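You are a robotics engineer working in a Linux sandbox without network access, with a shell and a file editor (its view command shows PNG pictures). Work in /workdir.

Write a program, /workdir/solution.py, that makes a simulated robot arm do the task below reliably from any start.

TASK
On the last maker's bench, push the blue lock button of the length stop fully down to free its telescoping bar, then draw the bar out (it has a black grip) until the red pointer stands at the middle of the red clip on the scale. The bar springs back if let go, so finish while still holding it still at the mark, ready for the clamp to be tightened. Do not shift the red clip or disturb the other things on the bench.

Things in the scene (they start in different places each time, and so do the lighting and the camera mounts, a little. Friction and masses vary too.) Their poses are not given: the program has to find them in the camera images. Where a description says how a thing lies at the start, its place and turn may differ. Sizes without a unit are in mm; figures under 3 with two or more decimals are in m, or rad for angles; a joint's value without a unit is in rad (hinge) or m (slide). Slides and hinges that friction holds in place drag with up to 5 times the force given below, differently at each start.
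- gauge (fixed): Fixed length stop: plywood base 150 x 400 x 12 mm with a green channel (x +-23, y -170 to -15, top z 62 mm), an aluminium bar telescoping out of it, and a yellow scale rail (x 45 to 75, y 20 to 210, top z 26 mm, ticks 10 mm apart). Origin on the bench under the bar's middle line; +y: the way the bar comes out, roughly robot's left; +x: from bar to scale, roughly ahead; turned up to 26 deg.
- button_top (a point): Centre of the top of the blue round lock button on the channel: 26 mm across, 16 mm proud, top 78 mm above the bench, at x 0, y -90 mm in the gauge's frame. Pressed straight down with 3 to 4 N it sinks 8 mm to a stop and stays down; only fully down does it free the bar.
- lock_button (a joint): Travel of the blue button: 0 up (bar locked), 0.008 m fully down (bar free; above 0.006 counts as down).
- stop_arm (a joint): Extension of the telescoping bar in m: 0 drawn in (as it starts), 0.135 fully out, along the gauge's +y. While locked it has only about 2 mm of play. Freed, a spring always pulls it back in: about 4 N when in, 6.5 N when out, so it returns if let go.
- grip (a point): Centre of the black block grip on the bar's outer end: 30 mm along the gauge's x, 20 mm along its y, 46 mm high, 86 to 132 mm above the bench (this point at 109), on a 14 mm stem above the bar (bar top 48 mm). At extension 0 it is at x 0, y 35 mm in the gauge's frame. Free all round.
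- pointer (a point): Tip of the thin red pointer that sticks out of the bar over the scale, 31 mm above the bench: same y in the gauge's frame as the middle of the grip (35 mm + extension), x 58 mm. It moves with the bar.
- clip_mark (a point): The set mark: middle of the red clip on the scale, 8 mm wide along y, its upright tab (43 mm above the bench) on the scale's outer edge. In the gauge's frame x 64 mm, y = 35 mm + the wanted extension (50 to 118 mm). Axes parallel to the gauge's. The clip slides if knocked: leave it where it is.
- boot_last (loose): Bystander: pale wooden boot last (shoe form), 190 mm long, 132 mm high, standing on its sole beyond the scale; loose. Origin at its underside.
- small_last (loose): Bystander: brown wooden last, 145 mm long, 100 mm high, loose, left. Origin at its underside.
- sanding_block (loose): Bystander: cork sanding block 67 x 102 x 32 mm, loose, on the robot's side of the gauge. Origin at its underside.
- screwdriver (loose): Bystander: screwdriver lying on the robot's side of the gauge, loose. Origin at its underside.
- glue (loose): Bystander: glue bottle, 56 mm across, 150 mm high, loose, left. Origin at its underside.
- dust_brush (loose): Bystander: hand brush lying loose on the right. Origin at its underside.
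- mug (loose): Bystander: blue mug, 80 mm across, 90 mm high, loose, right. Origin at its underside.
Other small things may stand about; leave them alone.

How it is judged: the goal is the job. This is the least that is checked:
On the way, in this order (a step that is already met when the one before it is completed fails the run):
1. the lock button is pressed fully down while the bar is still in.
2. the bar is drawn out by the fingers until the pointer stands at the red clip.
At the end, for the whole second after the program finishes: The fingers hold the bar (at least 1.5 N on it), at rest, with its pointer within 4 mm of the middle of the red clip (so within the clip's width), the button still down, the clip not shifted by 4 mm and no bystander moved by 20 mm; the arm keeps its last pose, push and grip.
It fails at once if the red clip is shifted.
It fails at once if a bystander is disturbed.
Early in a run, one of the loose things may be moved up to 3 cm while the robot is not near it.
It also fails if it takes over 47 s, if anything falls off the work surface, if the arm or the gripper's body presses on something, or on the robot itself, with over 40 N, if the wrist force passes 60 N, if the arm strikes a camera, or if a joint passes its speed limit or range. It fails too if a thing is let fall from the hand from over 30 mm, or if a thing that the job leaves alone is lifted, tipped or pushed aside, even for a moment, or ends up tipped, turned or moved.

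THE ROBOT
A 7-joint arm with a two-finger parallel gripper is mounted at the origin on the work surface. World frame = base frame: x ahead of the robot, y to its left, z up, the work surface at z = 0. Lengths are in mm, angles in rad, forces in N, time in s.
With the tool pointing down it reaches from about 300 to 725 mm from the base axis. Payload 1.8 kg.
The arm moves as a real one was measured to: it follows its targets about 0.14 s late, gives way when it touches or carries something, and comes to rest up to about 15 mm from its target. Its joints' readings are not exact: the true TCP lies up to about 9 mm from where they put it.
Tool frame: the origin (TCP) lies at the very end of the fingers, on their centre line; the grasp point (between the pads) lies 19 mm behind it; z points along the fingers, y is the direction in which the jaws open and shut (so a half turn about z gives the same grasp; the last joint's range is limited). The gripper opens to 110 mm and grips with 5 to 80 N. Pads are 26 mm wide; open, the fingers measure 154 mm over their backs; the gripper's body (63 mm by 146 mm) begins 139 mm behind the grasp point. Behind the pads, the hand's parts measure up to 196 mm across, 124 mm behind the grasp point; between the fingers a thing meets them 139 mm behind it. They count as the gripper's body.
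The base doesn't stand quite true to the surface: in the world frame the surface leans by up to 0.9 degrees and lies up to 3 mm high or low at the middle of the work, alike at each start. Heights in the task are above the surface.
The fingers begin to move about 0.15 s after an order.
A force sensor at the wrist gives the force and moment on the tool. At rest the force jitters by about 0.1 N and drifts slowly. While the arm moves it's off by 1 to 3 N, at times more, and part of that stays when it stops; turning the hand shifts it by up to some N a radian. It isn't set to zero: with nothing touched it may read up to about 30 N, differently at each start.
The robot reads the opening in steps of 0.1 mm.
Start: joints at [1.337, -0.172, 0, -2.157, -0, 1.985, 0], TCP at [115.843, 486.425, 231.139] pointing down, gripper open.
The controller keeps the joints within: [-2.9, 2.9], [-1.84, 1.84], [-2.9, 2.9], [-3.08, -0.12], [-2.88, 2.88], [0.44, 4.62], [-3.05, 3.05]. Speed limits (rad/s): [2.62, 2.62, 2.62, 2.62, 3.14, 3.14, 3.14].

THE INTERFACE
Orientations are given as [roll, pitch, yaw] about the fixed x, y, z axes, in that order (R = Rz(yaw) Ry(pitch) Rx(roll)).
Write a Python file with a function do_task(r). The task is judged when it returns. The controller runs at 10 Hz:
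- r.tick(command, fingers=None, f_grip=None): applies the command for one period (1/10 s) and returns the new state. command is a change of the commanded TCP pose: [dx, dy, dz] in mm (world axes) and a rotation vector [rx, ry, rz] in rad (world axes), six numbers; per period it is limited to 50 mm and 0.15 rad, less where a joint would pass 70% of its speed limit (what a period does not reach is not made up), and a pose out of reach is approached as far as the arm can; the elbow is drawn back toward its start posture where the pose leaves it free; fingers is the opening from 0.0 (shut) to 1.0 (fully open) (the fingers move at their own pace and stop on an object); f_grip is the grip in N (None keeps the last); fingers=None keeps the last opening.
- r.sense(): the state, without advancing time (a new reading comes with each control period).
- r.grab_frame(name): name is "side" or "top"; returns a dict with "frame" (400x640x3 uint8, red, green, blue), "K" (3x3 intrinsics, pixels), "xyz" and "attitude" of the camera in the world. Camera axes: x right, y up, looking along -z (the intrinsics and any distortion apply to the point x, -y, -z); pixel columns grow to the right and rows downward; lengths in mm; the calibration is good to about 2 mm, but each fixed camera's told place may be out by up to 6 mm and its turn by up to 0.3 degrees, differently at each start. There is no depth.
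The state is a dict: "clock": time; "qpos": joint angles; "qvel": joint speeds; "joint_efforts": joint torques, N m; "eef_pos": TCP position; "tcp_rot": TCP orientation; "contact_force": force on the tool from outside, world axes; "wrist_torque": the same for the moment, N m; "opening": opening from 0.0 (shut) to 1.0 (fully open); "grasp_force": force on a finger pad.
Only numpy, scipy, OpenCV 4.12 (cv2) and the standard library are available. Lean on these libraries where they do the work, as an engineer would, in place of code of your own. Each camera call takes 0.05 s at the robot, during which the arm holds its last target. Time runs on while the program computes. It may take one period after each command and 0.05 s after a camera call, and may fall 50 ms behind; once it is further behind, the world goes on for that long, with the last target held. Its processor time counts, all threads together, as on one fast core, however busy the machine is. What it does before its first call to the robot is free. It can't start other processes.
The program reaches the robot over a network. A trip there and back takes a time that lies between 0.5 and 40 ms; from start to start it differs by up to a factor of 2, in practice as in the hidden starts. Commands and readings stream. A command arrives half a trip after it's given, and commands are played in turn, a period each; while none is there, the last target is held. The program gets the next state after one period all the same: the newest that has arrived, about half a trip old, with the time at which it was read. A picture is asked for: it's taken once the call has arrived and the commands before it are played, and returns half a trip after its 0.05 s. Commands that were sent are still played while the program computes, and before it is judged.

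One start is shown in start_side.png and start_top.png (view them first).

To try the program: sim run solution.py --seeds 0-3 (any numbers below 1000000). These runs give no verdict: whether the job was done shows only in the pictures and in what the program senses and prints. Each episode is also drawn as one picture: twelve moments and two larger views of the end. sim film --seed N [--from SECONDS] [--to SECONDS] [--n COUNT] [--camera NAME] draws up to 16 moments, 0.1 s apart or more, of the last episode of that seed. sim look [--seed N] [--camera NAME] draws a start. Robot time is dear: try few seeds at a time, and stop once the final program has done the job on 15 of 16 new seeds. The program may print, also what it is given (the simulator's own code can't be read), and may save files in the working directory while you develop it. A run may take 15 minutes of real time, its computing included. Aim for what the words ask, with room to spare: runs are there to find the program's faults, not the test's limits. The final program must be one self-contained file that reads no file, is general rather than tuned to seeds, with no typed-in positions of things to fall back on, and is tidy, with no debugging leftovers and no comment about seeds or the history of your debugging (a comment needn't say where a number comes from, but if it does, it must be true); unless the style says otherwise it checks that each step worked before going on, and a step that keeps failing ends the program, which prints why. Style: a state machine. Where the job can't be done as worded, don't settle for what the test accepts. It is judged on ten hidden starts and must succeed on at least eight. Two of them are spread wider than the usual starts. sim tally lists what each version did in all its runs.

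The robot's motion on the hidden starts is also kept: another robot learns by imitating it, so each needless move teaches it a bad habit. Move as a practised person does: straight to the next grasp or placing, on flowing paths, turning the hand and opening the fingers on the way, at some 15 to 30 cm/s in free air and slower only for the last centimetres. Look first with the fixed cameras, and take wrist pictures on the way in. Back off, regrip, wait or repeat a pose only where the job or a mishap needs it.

View /workdir/start_side.png

View /workdir/start_top.png

```bash
cd /workdir; ls -la; sim --help; sim run --help; sim look --help; sim film --help; python3 -V; nproc
```

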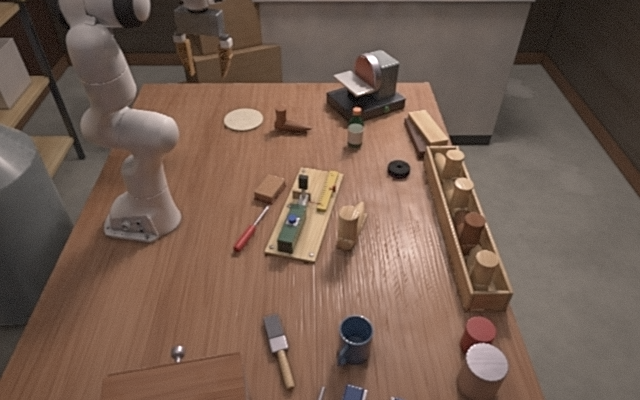

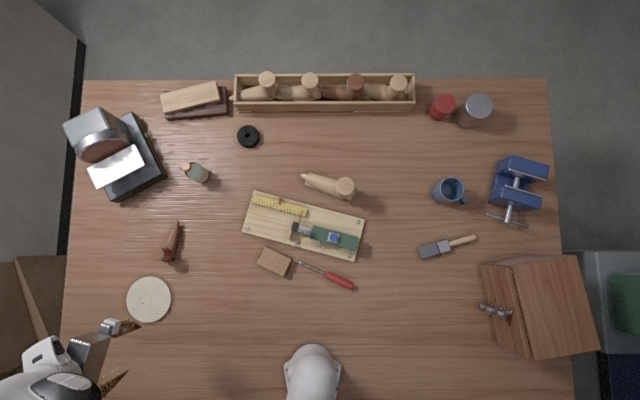

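```text
total 696
drwxr-xr-x  3 agent agent   4096 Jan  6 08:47 .
drwxr-xr-x 23 root  root    4096 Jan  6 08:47 ..
drwxr-xr-x  2 agent agent   4096 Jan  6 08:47 pics
-rw-r--r--  1 agent agent 370590 Jan  1  1970 start_side.png
-rw-r--r--  1 agent agent 326596 Jan  1  1970 start_top.png
usage: sim [-h] {run,look,film,tally} ...

positional arguments:
  {run,look,film,tally}

options:
  -h, --help            show this help message and exit
usage: sim run [-h] [--seeds SEEDS] [--film] program

positional arguments:
  program

options:
  -h, --help     show this help message and exit
  --seeds SEEDS
  --film
usage: sim look [-h] [--seed SEED] [--camera CAMERA]

options:
  -h, --help       show this help message and exit
  --seed SEED
  --camera CAMERA
usage: sim film [-h] [--seed SEED] [--from START] [--to STOP] [--n N]
                [--camera CAMERA]

options:
  -h, --help       show this help message and exit
  --seed SEED
  --from START
  --to STOP
  --n N
  --camera CAMERA
Python 3.13.15
4
```

```bash
cd /workdir; mkdir -p data; cat > grab.py <<'E'
import numpy as np, pickle, time, os
def do_task(r):
    s=r.sense(); print(s)
    d={'s':s}
    for n in ('top','side'):
        d[n]=[r.grab_frame(n) for _ in range(3)]
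        print({k:v for k,v in d[n][0].items() if k!='frame'})
    print(r.sense()['clock'])
    i=0
    while os.path.exists(f'data/g{i}.pkl'): i+=1
    pickle.dump(d,open(f'data/g{i}.pkl','wb')); print(i)
E
time sim run grab.py --seeds 0-1; ls data pics; sim look --seed 2 --camera top; sim tally
```

```text
seed 0: ran (1.77 s)
  peaks (forces smoothed over 0.04 s; joint_speed as a share of its limit): {'wrist_N': 0.03, 'joint_speed': 0.0}
  printed:
    {'clock': 0.0, 'qpos': array([ 1.33699555e+00, -1.71169025e-01, -1.48718846e-03, -2.15624536e+00,
           -2.48953146e-07,  1.98516972e+00,  8.26799238e-06]), 'qvel': array([-0.00368821, -0.00164721, -0.00322048, -0.00016355,  0.00169938,
            0.00596658,  0.00050976]), 'joint_efforts': array([-2.58068374e-02, -2.73773992e+01, -1.12677506e-01,  2.50042578e+01,
            7.15338257e-01,  2.59488906e+00, -4.29415056e-02]), 'eef_pos': array([116.57860263, 486.45199144, 231.091937  ]), 'tcp_rot': array([-3.14133956e+00, -9.32006742e-05,  1.33552191e+00]), 'contact_force': array([ 2.40748389,  4.57538373, -7.66046312]), 'wrist_torque': array([ 0.12135801, -0.14831817, -0.05180799]), 'grasp_force': 0.0, 'opening': 1.0004343891402716}
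    {'K': array([[352.39831498,   0.        , 321.40669775],
           [  0.        , 352.39831498, 201.67073289],
           [  0.        ,   0.        ,   1.        ]]), 'xyz': array([ 367.85954267,  -58.76480857, 1234.87502252]), 'attitude': array([ 0.13054816,  0.0113172 , -1.55981337])}
    {'K': array([[489.27652472,   0.        , 321.88764172],
           [  0.        , 489.27652472, 203.61271737],
           [  0.        ,   0.        ,   1.        ]]), 'xyz': array([  463.1333441, -1097.2147644,  1052.3801436]), 'attitude': array([ 0.8292043 ,  0.01700482, -0.06784437])}
    0.4583
    0
seed 1: ran (1.82 s)
  peaks (forces smoothed over 0.04 s; joint_speed as a share of its limit): {'wrist_N': 0.03, 'joint_speed': 0.0}
  printed:
    {'clock': 0.0, 'qpos': array([ 1.33700093e+00, -1.71164101e-01, -1.49468099e-03, -2.15625070e+00,
            1.26873215e-06,  1.98518393e+00, -2.35128665e-06]), 'qvel': array([-0.00314946, -0.00027898,  0.00380856,  0.00302367,  0.00216185,
            0.00317004,  0.00156527]), 'joint_efforts': array([-2.52259184e-02, -2.73730767e+01, -1.10599480e-01,  2.50094033e+01,
            7.19188764e-01,  2.59654924e+00, -4.30091857e-02]), 'eef_pos': array([116.57954031, 486.45399014, 231.08819603]), 'tcp_rot': array([-3.14133690e+00, -9.71405752e-05,  1.33552990e+00]), 'contact_force': array([ 0.66703927, -4.39877974, -1.9763505 ]), 'wrist_torque': array([-0.04923675,  0.00727111, -0.04475295]), 'grasp_force': 0.0, 'opening': 1.0004343891402716}
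    {'K': array([[352.39831498,   0.        , 321.40669775],
           [  0.        , 352.39831498, 201.67073289],
           [  0.        ,   0.        ,   1.        ]]), 'xyz': array([ 367.12911279,  -37.8857167 , 1217.00071276]), 'attitude': array([ 0.13461889, -0.01475169, -1.55647401])}
    {'K': array([[489.27652472,   0.        , 321.88764172],
           [  0.        , 489.27652472, 203.61271737],
           [  0.        ,   0.        ,   1.        ]]), 'xyz': array([  479.59036066, -1099.73215434,  1048.0916099 ]), 'attitude': array([ 0.83998156,  0.01133997, -0.03329862])}
    0.5083
    1
2 run
data:
g0.pkl
g1.pkl

pics:
picture: /workdir/pics/look_1.png
version 1, grab.py: 2 runs, on seeds 0-1; peak wrist force 0 N, highest fall 0 mm, largest shift of a thing to be left alone 0 mm
The program as it stands hasn't run.

real	0m3.764s
user	0m0.015s
sys	0m0.020s
```

```bash
cd /workdir; sim run grab.py --seeds 2-13 | grep -c ran; cat > view.py <<'E'
import pickle,cv2,numpy as np
from scipy.spatial.transform import Rotation as Ro
def proj(c,P):
    R=Ro.from_euler('xyz',c['attitude']).as_matrix(); q=(np.atleast_2d(P)-c['xyz'])@R*[1,-1,-1]; u=q@c['K'].T; return u[:,:2]/u[:,2:]
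if __name__=='__main__':
  for n in ('top','side'):
    t=[]
    for i in range(12):
        d=pickle.load(open(f'data/g{i}.pkl','rb')); c=d[n][0]
        u,v=proj(c,[470,0,30])[0].astype(int)
        t.append(cv2.resize(c['frame'][v-65:v+65,u-100:u+100,::-1],None,fx=2.5,fy=2.5,interpolation=cv2.INTER_CUBIC))
    cv2.imwrite(f'pics/m_{n}.png',np.vstack([np.hstack(t[i:i+3]) for i in range(0,12,3)]))
E
python3 view.py; ls data pics
```

View /workdir/pics/m_top.png

View /workdir/pics/m_side.png

```text
12
data:
g0.pkl
g1.pkl
g10.pkl
g11.pkl
g12.pkl
g13.pkl
g2.pkl
g3.pkl
g4.pkl
g5.pkl
g6.pkl
g7.pkl
g8.pkl
g9.pkl

pics:
look_1.png
m_side.png
m_top.png
```

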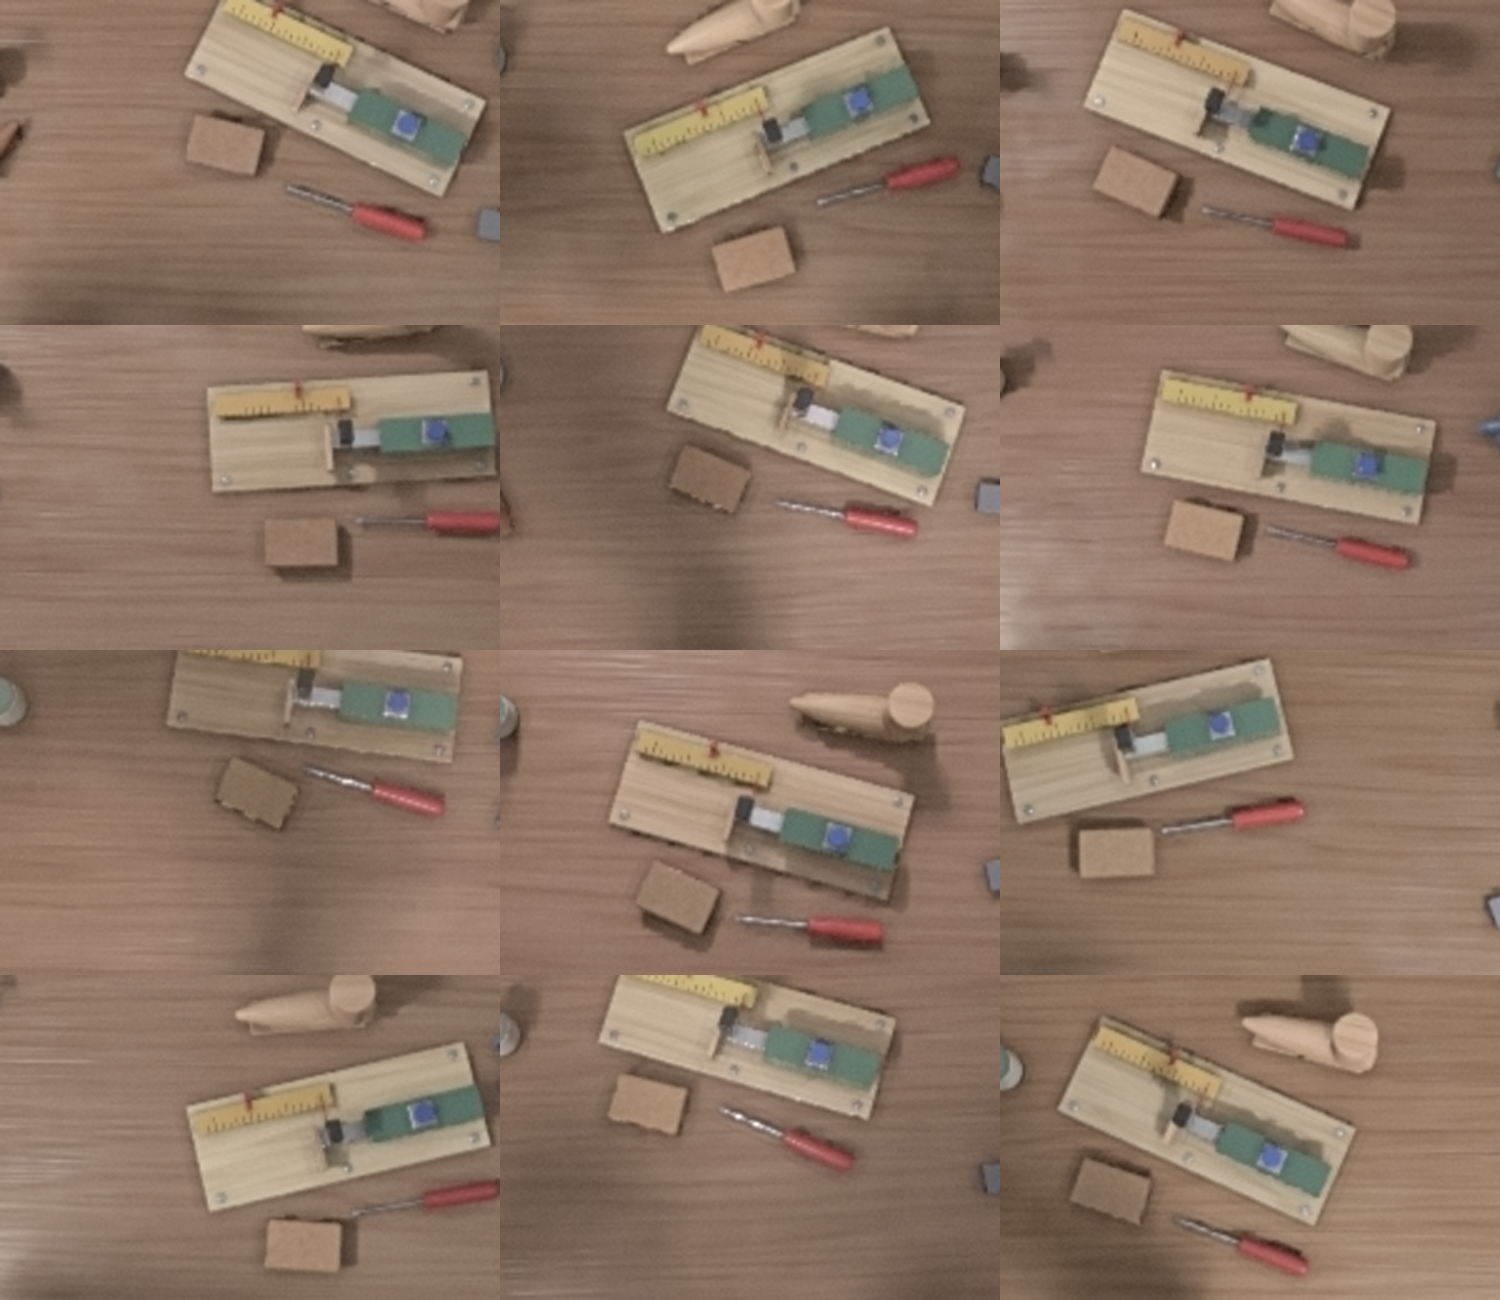

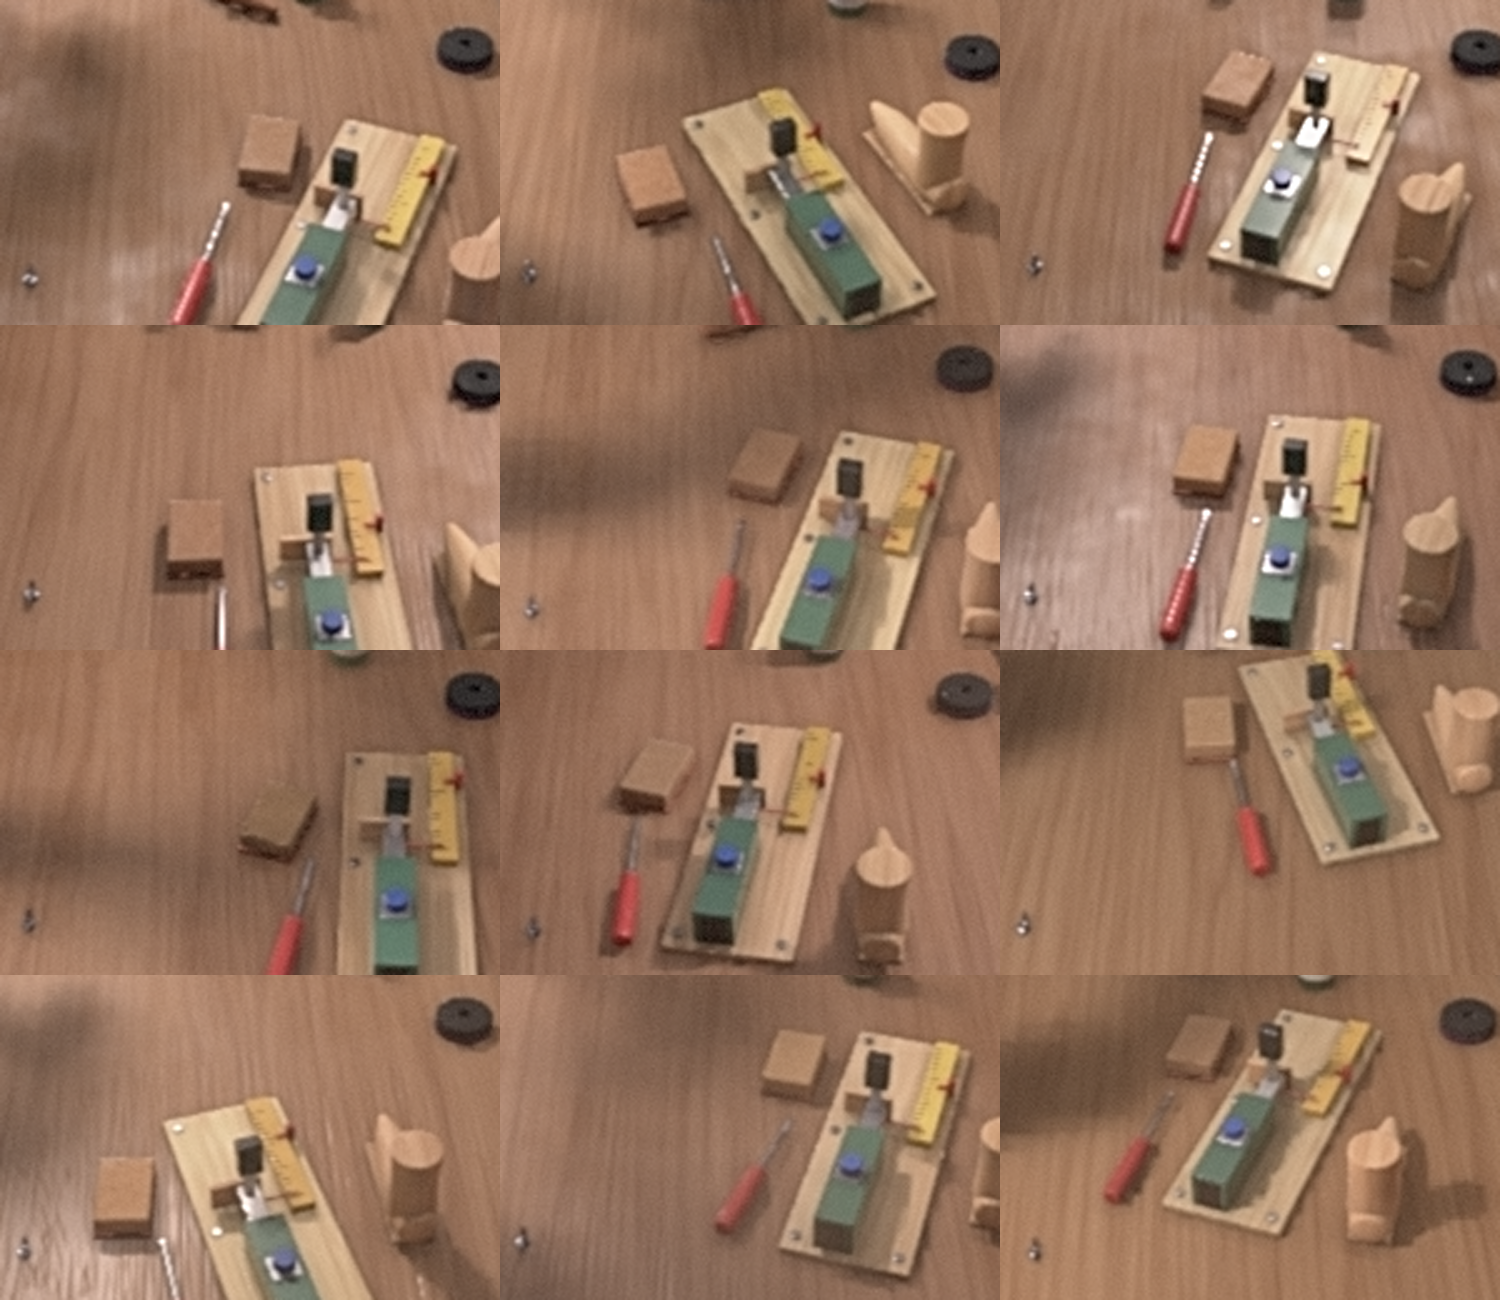

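```bash
cd /workdir; cat > v2.py <<'E'
from view import *
t=[]
for i,off in ((7,0),(1,0)):
  d=pickle.load(open(f'data/g{i}.pkl','rb'));row=[]
  for n in ('top','side'):
    c=d[n][0]; f=np.mean([x['frame'] for x in d[n]],0).astype(np.uint8)
    print(np.std(d[n][0]['frame'].astype(float)-d[n][1]['frame'],axis=(0,1))/1.414)
    u,v=proj(c,[510,0,30])[0].astype(int)
    row.append(cv2.resize(f[v-50:v+50,u-60:u+60,::-1],None,fx=7,fy=7,interpolation=cv2.INTER_NEAREST))
  t.append(np.hstack(row))
cv2.imwrite('pics/z.png',np.vstack(t))
E
python3 v2.py; sim look --seed 7 --camera xx
```

View /workdir/pics/z.png

View /workdir/pics/look_1.png

```text
[1.62131712 1.62635731 1.62460803]
[2.50644252 2.51212962 2.51191104]
[1.64176232 1.64762652 1.64538131]
[2.6154916  2.62253626 2.62067364]
refused: cameras: side, top
```

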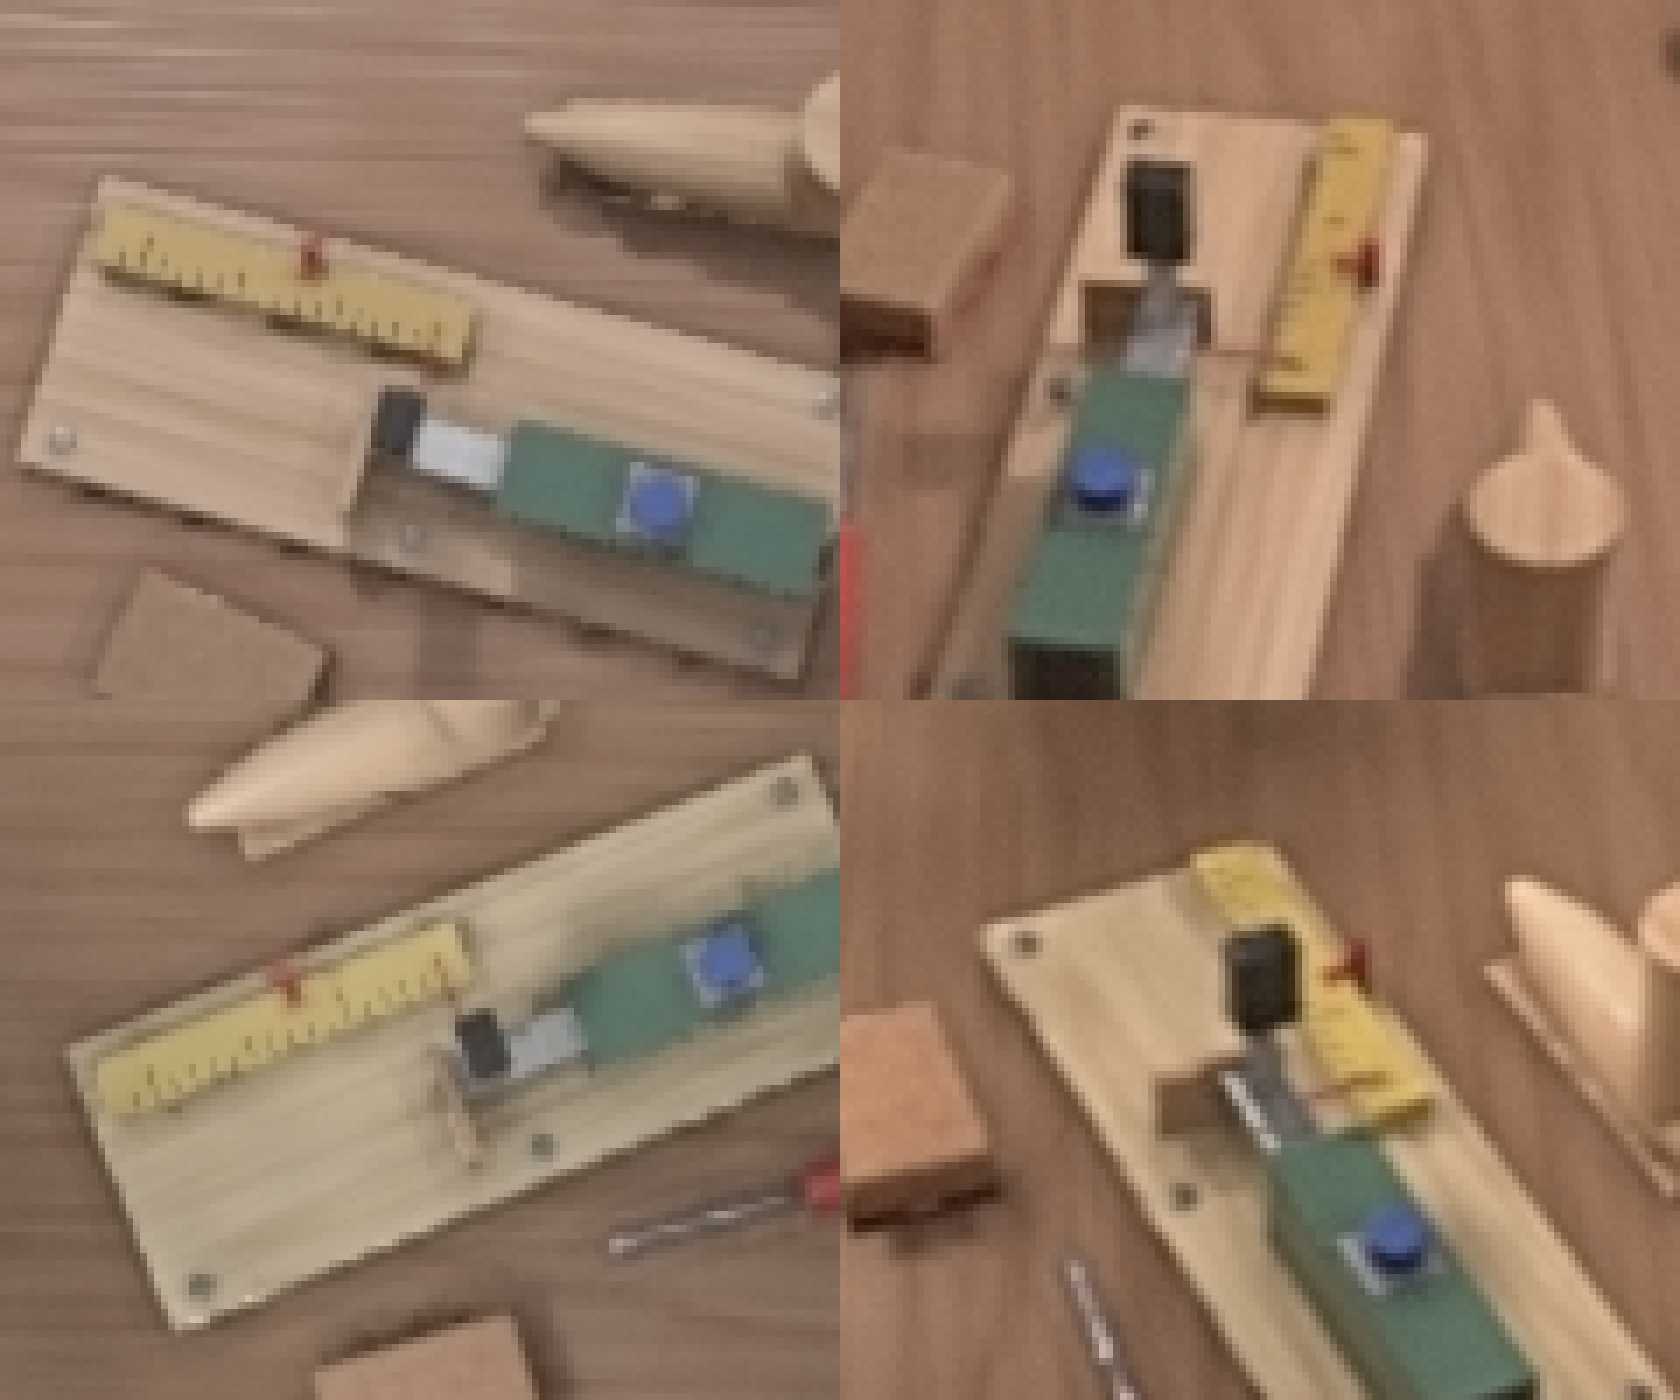

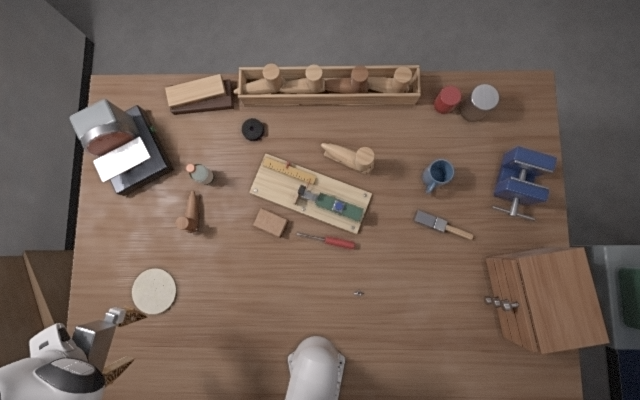

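```bash
cd /workdir; cat > vis.py <<'E'
import numpy as np, cv2
from scipy.spatial.transform import Rotation
from scipy.optimize import least_squares
from scipy import ndimage

class View:
    def __init__(s, shots):
        s.img=np.mean([x['frame'] for x in shots],0,dtype=np.float32)
        s.K=np.array(shots[0]['K']); s.xyz=np.array(shots[0]['xyz'])
        s.R=Rotation.from_euler('xyz',shots[0]['attitude']).as_matrix()*[1,-1,-1]
    def project(s,P):
        u=(P-s.xyz)@s.R@s.K.T
        return u[...,:2]/u[...,2:]
    def on_plane(s,uv,z):
        d=np.c_[uv,np.ones(len(uv))]@np.linalg.inv(s.K).T@s.R.T
        return s.xyz+d*((z-s.xyz[2])/d[:,2:])
    def sample(s,uv):
        uv=uv.astype(np.float32)
        return cv2.remap(s.img,uv[...,0],uv[...,1],cv2.INTER_CUBIC,borderMode=cv2.BORDER_REPLICATE)
def place(pose,P):
    x,y,a=pose[:3]; c,s=np.cos(a),np.sin(a)
    return np.asarray(P,float)@np.array([[c,s,0],[-s,c,0],[0,0,1]])+[x,y,pose[3] if len(pose)>3 else 0]
def coarse(v):
    r,g,b=np.moveaxis(v.img,2,0); tot=r+g+b+1
    green=((g-r)/tot>0.04)&(g>b)
    blue=(b-np.maximum(r,g))/tot>0.08
    n,lab,st,cen=cv2.connectedComponentsWithStats(blue.astype(np.uint8))
    gp=v.on_plane(np.argwhere(green)[:,::-1],62)[:,:2]
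    best=None
    for i in range(1,n):
        if not 12<st[i,4]<150: continue
        p=v.on_plane(cen[i:i+1],76)[0,:2]
        near=gp[np.linalg.norm(gp-p,axis=1)<95]
        if best is None or len(near)>len(best[1]): best=p,near
    p,near=best
    w,V=np.linalg.eigh(np.cov(near.T)); d=V[:,1]*np.sign(V[1,1])
    return np.r_[p+90*d,np.arctan2(-d[0],d[1])]
def rect(v,pose,z,xs,ys):
    X,Y=np.meshgrid(xs,ys,indexing='ij')
    return v.sample(v.project(place(pose,np.dstack([X,Y,np.full_like(X,z)]))))
E
cat > t1.py <<'E'
from vis import *; import pickle
xs=np.arange(110,-90,-.5); ys=np.arange(250,-210,-.5)
acc={z:[] for z in (12,26,62,132)}
for i in range(14):
    d=pickle.load(open(f'data/g{i}.pkl','rb')); v=View(d['top']); p=coarse(v); print(i,p[:2].round(1),np.degrees(p[2]).round(1))
    for z in acc: acc[z].append(rect(v,p,z,xs,ys))
ims=[]
for z in acc:
    m=np.mean(acc[z],0).clip(0,255).astype(np.uint8)[...,::-1].copy()
    for x in range(-80,110,20): cv2.putText(m,str(x),(0,int((110-x)*2)+4),0,.4,(255,255,255)); cv2.line(m,(30,int((110-x)*2)),(40,int((110-x)*2)),(255,255,255))
    for y in range(-200,250,20): cv2.putText(m,str(y),(int((250-y)*2)-10,10),0,.35,(255,255,255)); cv2.line(m,(int((250-y)*2),12),(int((250-y)*2),25),(255,255,255))
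    ims.append(m)
cv2.imwrite('pics/z.png',np.vstack([np.hstack(ims[:2]),np.hstack(ims[2:])]))
E
python3 t1.py
```

View /workdir/pics/z.png

```text
0 [ 561.6 -125.5] -25.2
1 [516.8 -57.4] 23.1
2 [531.3   9.9] -21.1
3 [ 540.9 -158.4] 4.1
4 [ 562.2 -103.4] -22.2
5 [515.7 -68.9] -11.5
6 [ 627.9 -101.8] -6.6
7 [460.2 -26.2] -13.8
8 [565.6 132.8] 14.5
9 [ 483.3 -140. ] 14.3
10 [607.5 -10.1] -18.3
11 [481.1  54.3] -24.3
12 [461.5 -33.5] -16.4
13 [527.9 -74.3] -12.3
```

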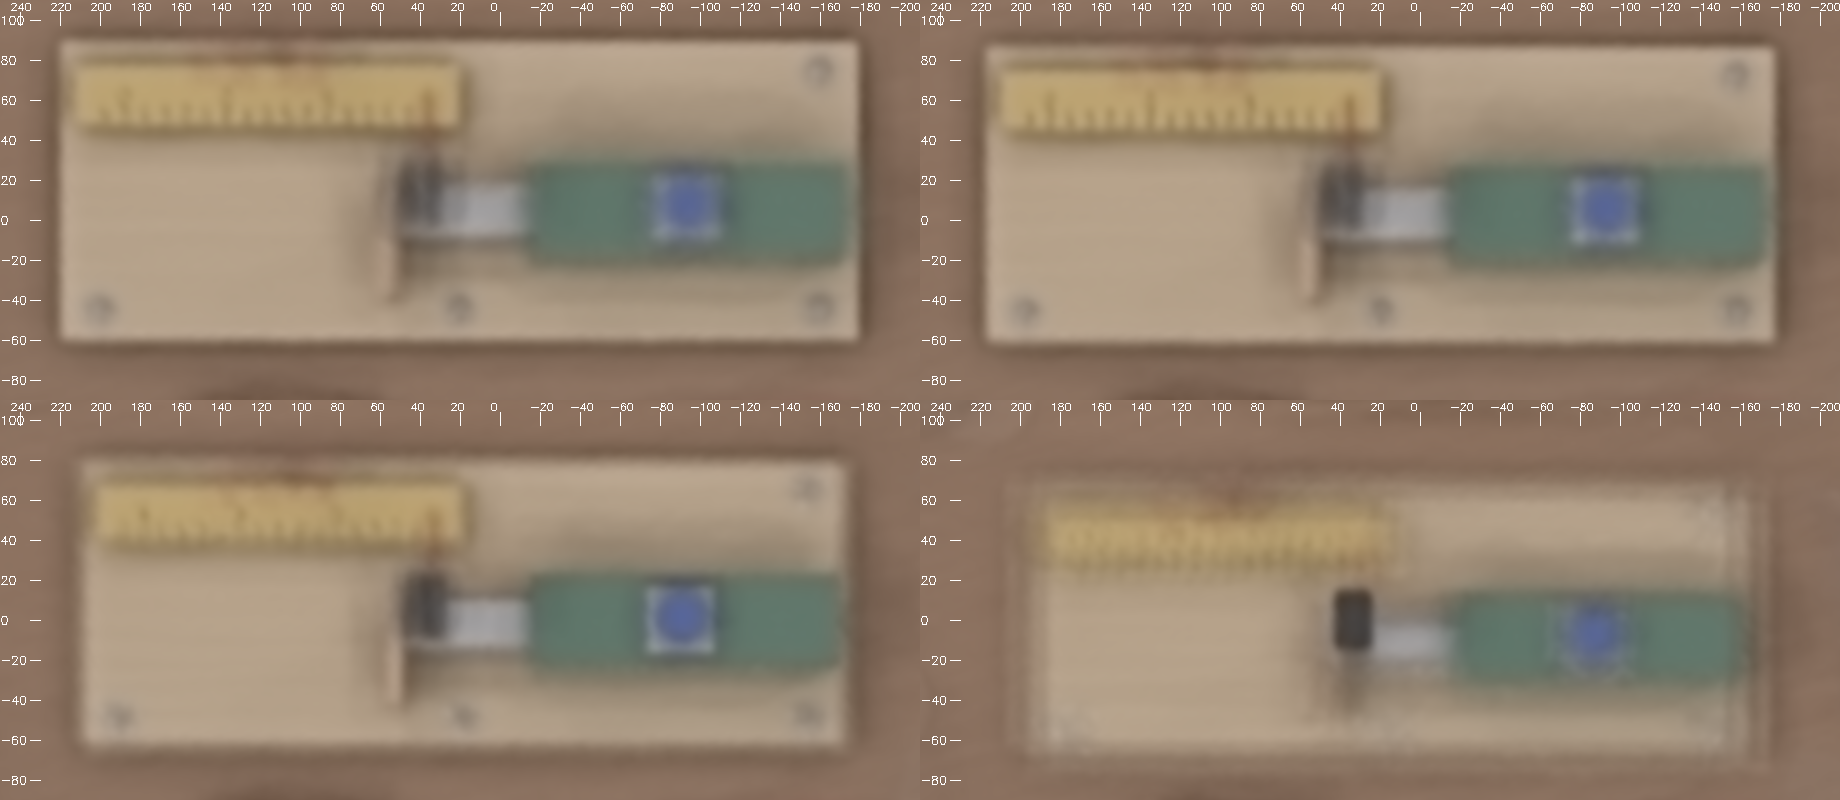

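```bash
cd /workdir; cat >> vis.py <<'E'
def outline(x0,x1,y0,y1,z,step=8):
    c=np.array([[x0,y0,z],[x1,y0,z],[x1,y1,z],[x0,y1,z]],float); P=[];T=[]
    for a,b in zip(c,np.roll(c,-1,0)):
        L=np.linalg.norm(b-a); t=(b-a)/L
        s=np.linspace(6,L-6,max(2,int(L/step)))
        P.append(a+s[:,None]*t); T.append(np.tile(t,(len(s),1)))
    return np.vstack(P),np.vstack(T)
EP,ET=(np.vstack(a) for a in zip(outline(-60,90,-180,220,12),outline(-23,23,-170,-15,62,5),outline(45,75,20,210,26,6),outline(-15,15,25,45,132,4)))
def refine(v,pose,reaches,freez=False):
    pose=np.r_[pose[:3],0.] if freez else pose[:3]
    for reach in reaches:
        uv=v.project(place(pose,EP)); t=v.project(place(pose,EP+ET))-uv
        t/=np.linalg.norm(t,axis=1,keepdims=True); n=t[:,::-1]*[1,-1]
        s=np.arange(-reach-1,reach+1.01,.1)
        prof=sum(v.sample((uv+k*t)[:,None]+s[None,:,None]*n[:,None]) for k in (-.7,0,.7))/3
        g=np.linalg.norm(ndimage.gaussian_filter1d(prof,4,axis=1,order=1),axis=2)[:,10:-10]*10
        k=g.argmax(1); ok=(k>0)&(k<g.shape[1]-1)&(g.max(1)>10)
        hit=uv+s[10:-10][k,None]*n
        f=least_squares(lambda p:((v.project(place(p,EP[ok]))-hit[ok])*n[ok]).sum(1),pose,loss='cauchy',f_scale=max(.3,reach/4),x_scale=[1,1,.005,1][:len(pose)])
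        pose=f.x
    return pose,(np.abs(f.fun)<.6).sum()/len(EP)
E
cat > t2.py <<'E'
from vis import *; import pickle,time
xs=np.arange(110,-10,-.5); ys=np.arange(190,0,-.5)
ims=[]
for i in range(14):
    d=pickle.load(open(f'data/g{i}.pkl','rb')); v=View(d['top']); w=View(d['side']);t=time.time(); p=coarse(v)
    a,q=refine(v,p,(3,1.5,1.5)); az,_=refine(v,a,(1.5,1.5),True); b,q2=refine(w,a,(6,3,1.5,1.5)); t=time.time()-t
    f=lambda p:(p*[1,1,57.3,1][:len(p)]).round(1)
    print(i,f(a),round(q,2),'coarse',f(p-a),'z',az[3].round(1),'side',f(b-a),round(q2,2),round(t,2))
    ims.append(np.hstack([rect(v,a,30,xs,ys),rect(w,b,30,xs,ys)]))
cv2.imwrite('pics/z.png',np.vstack([np.hstack(ims[i:i+2]) for i in range(0,12,2)]).clip(0,255)[...,::-1])
E
python3 t2.py
```

View /workdir/pics/z.png

```text
0 [ 560.6 -124.6  -25.2] 0.77 coarse [ 1.  -0.9  0. ] z 1.9 side [-4.3 -6.   0.5] 0.81 0.08
1 [517.5 -57.7  23.1] 0.85 coarse [-0.7  0.3 -0. ] z -5.6 side [  2.6 -14.5  -0.2] 0.67 0.05
2 [531.7  11.3 -21.2] 0.74 coarse [-0.4 -1.4  0.1] z 3.1 side [4.2 1.6 0.4] 0.76 0.05
3 [ 541.8 -157.7    4.1] 0.85 coarse [-0.9 -0.7  0. ] z -2.7 side [ 4.4 -2.4 -0.1] 0.84 0.05
4 [ 561.  -105.7  -21.8] 0.72 coarse [ 1.2  2.3 -0.3] z -9.0 side [ 5.1 -6.9  0.5] 0.78 0.06
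5 [515.  -68.8 -11.4] 0.85 coarse [ 0.7 -0.1 -0.1] z -6.6 side [-1.7  0.7  0.6] 0.81 0.05
6 [ 627.4 -102.2   -6.6] 0.8 coarse [ 0.5  0.4 -0. ] z -3.7 side [ 2.6  2.3 -0. ] 0.79 0.05
7 [461.3 -26.  -14.1] 0.83 coarse [-1.1 -0.3  0.2] z -4.0 side [-4.2  1.6  0.1] 0.75 0.06
8 [566.  132.8  14.6] 0.79 coarse [-0.5  0.1 -0.1] z 2.9 side [-0.3 -8.2 -0. ] 0.67 0.05
9 [ 483.3 -140.1   14.1] 0.76 coarse [-0.1  0.   0.2] z -2.4 side [-10.9  -3.8   0.1] 0.64 0.05
10 [607.   -9.6 -18.2] 0.73 coarse [ 0.5 -0.6 -0.2] z -2.6 side [2.8 4.5 0.3] 0.83 0.05
11 [479.8  54.1 -24.3] 0.89 coarse [1.3 0.2 0. ] z -2.5 side [4.4 3.  0.3] 0.78 0.05
12 [462.7 -34.4 -16.8] 0.8 coarse [-1.2  0.9  0.4] z -4.7 side [-5.5 -6.3  0.7] 0.68 0.05
13 [529.3 -73.2 -12.6] 0.73 coarse [-1.4 -1.1  0.3] z -0.0 side [-10.2  -8.4   0.5] 0.79 0.06
[ WARN:0@1.338] global loadsave.cpp:1063 imwrite_ Unsupported depth image for selected encoder is fallbacked to CV_8U.
```

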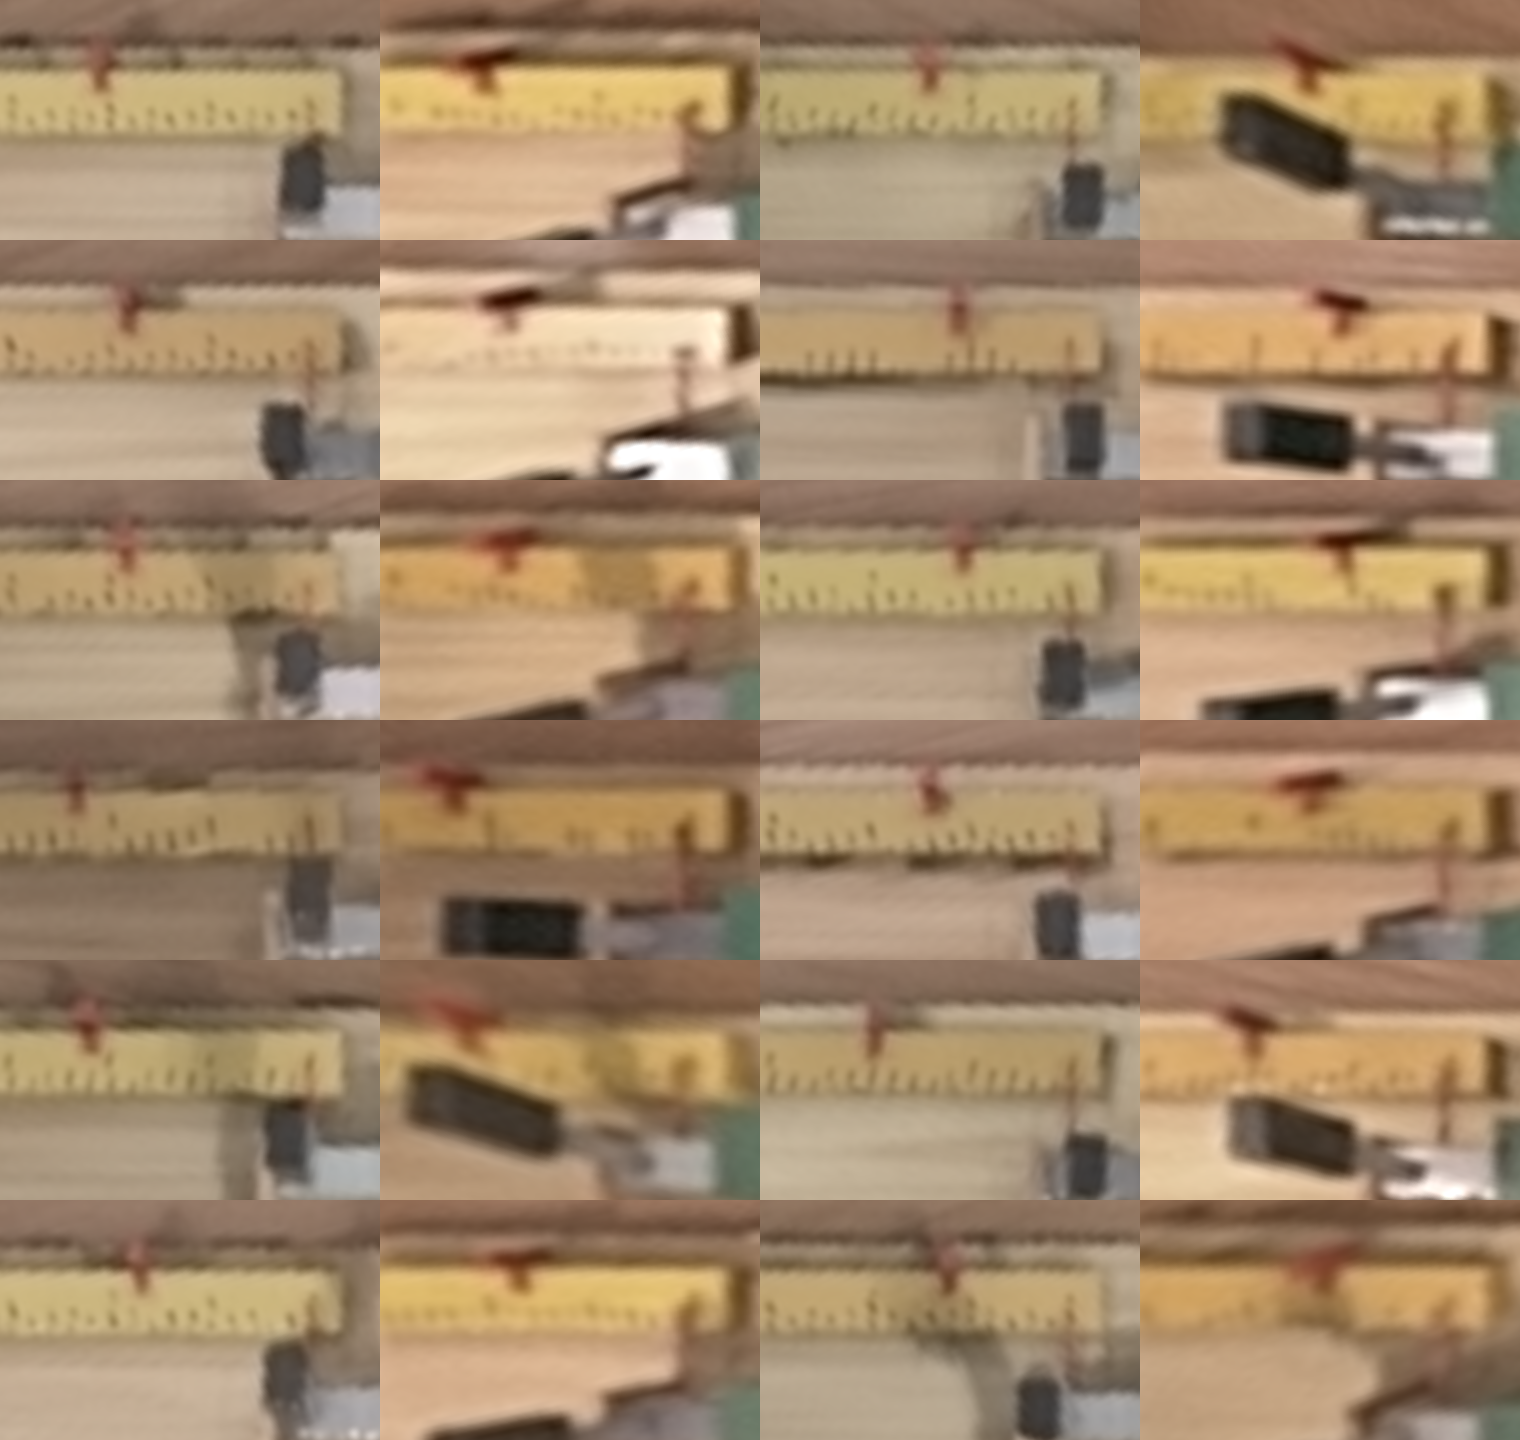

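```bash
cd /workdir; cat >> vis.py <<'E'
def red_line(v,pose,z,x0,x1,y0,y1,width):
    ys=np.arange(y0-15,y1+15,.25)
    p=rect(v,pose,z,np.arange(x0,x1+.1,1.),ys)
    red=np.log((p[...,0]+10)/(p[...,1]+10)).mean(0)
    resp=ndimage.gaussian_filter1d(red,width*4)-ndimage.gaussian_filter1d(red,width*12)
    resp=resp[60:-60]; k=resp.argmax()
    return ys[60+k],resp[k]
E
cat > t3.py <<'E'
from vis import *; import pickle,time
R=[]
for i in range(14):
    d=pickle.load(open(f'data/g{i}.pkl','rb')); v=View(d['top']); w=View(d['side']); p=coarse(v)
    a,q=refine(v,p,(3,1.5,1.5)); b,q2=refine(w,a,(6,3,1.5,1.5))
    r=[red_line(v,a,30,62,78,75,165,2.5),red_line(w,b,28,60,67,75,165,2.5),red_line(v,a,31,30,56,15,55,1.5),red_line(w,b,31,24,56,15,55,1.5),red_line(w,b,31,24,56,60,175,1.5)]
    print(i,np.round(r,3).ravel().tolist()); R.append([r[1][0]-r[0][0],r[2][0]-35,r[3][0]-35])
print(np.mean(R,0),np.std(R,0))
E
python3 t3.py
cat > exp1.py <<'E'
import numpy as np, pickle
from scipy.spatial.transform import Rotation as Ro
exec(open('/workdir/vis.py').read())
def do_task(r):
    v=View([r.grab_frame('top')]); w=View([r.grab_frame('side')])
    a,_=refine(v,coarse(v),(3,1.5,1.5)); b,_=refine(w,a,(6,3,1.5,1.5))
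    g=a.copy(); g[:2]+=(b-a)[:2]*[.45,.3]
    s=r.sense(); cmd=s['eef_pos'].copy(); R=Ro.from_euler('xyz',s['tcp_rot']); log=[]; shots={}
    Rg=Ro.from_euler('xyz',[np.pi,0,g[2]+np.pi/2])
    def go(p,n,f=None,stop=None):
        nonlocal cmd,R,s
        p0=cmd.copy(); rv=(Rg*R.inv()).as_rotvec(); u0=0
        for k in range(1,n+1):
            t=k/n; u=t*t*(3-2*t); d=(p-p0)*(u-u0); s=r.tick(np.r_[d,rv*(u-u0)],f,30); cmd=cmd+d; u0=u
            log.append(np.r_[s['clock'],cmd,s['eef_pos'],s['contact_force'],s['opening'],s['grasp_force'],s['tcp_rot']])
            if stop and stop(): break
        R=Rg
    def shot(n): shots[n]={c:r.grab_frame(c) for c in('top','side')}
    go(place(g,[0,-90,175]),32,0.); go(place(g,[0,-90,105]),8); go(cmd,8); shot('above')
    f0=s['contact_force'].copy()
    for k in range(40):
        go(cmd-[0,0,1.5],1)
        if s['contact_force'][2]-f0[2]>14: break
    go(cmd,4); shot('pressed')
    go(place(g,[0,-90,105]),6); go(cmd,3,.6); shot('up'); go(place(g,[0,35,100]),12); go(cmd,5); shot('at')
    go(cmd,15,0.); shot('grip'); f0=s['contact_force'].copy()
    go(place(g,[0,35+80,100]),12); go(cmd,12); shot('80')
    go(place(g,[0,35+125,100]),8); go(cmd,8); shot('125')
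    for k in range(30):
        go(cmd+place([0,0,g[2]],[0,1.5,0]),1)
        if np.linalg.norm(s['contact_force']-f0)>25: break
    go(cmd,6); shot('end')
    pickle.dump(dict(log=np.array(log),shots=shots,g=g,a=a,b=b),open('data/e1.pkl','wb'))
E
sim run exp1.py --seeds 0
```

```text
0 [139.5, 0.059, 139.5, 0.037, 33.25, 0.014, 35.0, 0.021, 131.25, 0.002]
1 [105.25, 0.068, 107.0, 0.034, 34.25, 0.016, 37.0, 0.024, 90.75, 0.016]
2 [125.5, 0.066, 127.75, 0.019, 34.75, 0.018, 37.25, 0.018, 132.75, 0.001]
3 [90.75, 0.066, 91.25, 0.046, 34.0, 0.013, 34.5, 0.027, 101.75, 0.004]
4 [126.75, 0.062, 128.0, 0.035, 36.5, 0.011, 35.5, 0.015, 73.25, 0.001]
5 [88.25, 0.067, 89.5, 0.031, 34.75, 0.016, 37.25, 0.024, 83.25, 0.002]
6 [152.0, 0.057, 154.5, 0.033, 34.5, 0.006, 36.5, 0.029, 133.5, 0.004]
7 [104.25, 0.079, 107.25, 0.038, 34.25, 0.012, 36.5, 0.019, 72.75, 0.001]
8 [145.5, 0.079, 144.25, 0.019, 36.25, 0.01, 38.0, 0.013, 168.5, 0.012]
9 [132.75, 0.061, 135.25, 0.039, 34.5, 0.017, 36.5, 0.024, 122.0, 0.009]
10 [119.75, 0.054, 121.75, 0.026, 33.75, 0.012, 35.75, 0.02, 82.75, 0.002]
11 [95.75, 0.06, 100.0, 0.034, 35.25, 0.015, 33.75, 0.008, 89.75, 0.002]
12 [110.0, 0.065, 112.0, 0.045, 34.75, 0.014, 37.25, 0.022, 104.0, 0.002]
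13 [89.75, 0.048, 89.5, 0.025, 34.25, 0.015, 36.25, 0.023, 81.5, 0.002]
[ 1.55357143 -0.35714286  1.21428571] [1.38608703 0.84891888 1.14897914]
seed 0: ran (23.43 s)
  peaks (forces smoothed over 0.04 s; joint_speed as a share of its limit): {'wrist_N': 17.0, 'joint_speed': 0.29}
seed 0 drawn, picture: /workdir/pics/film_15_0.png
1 run
```

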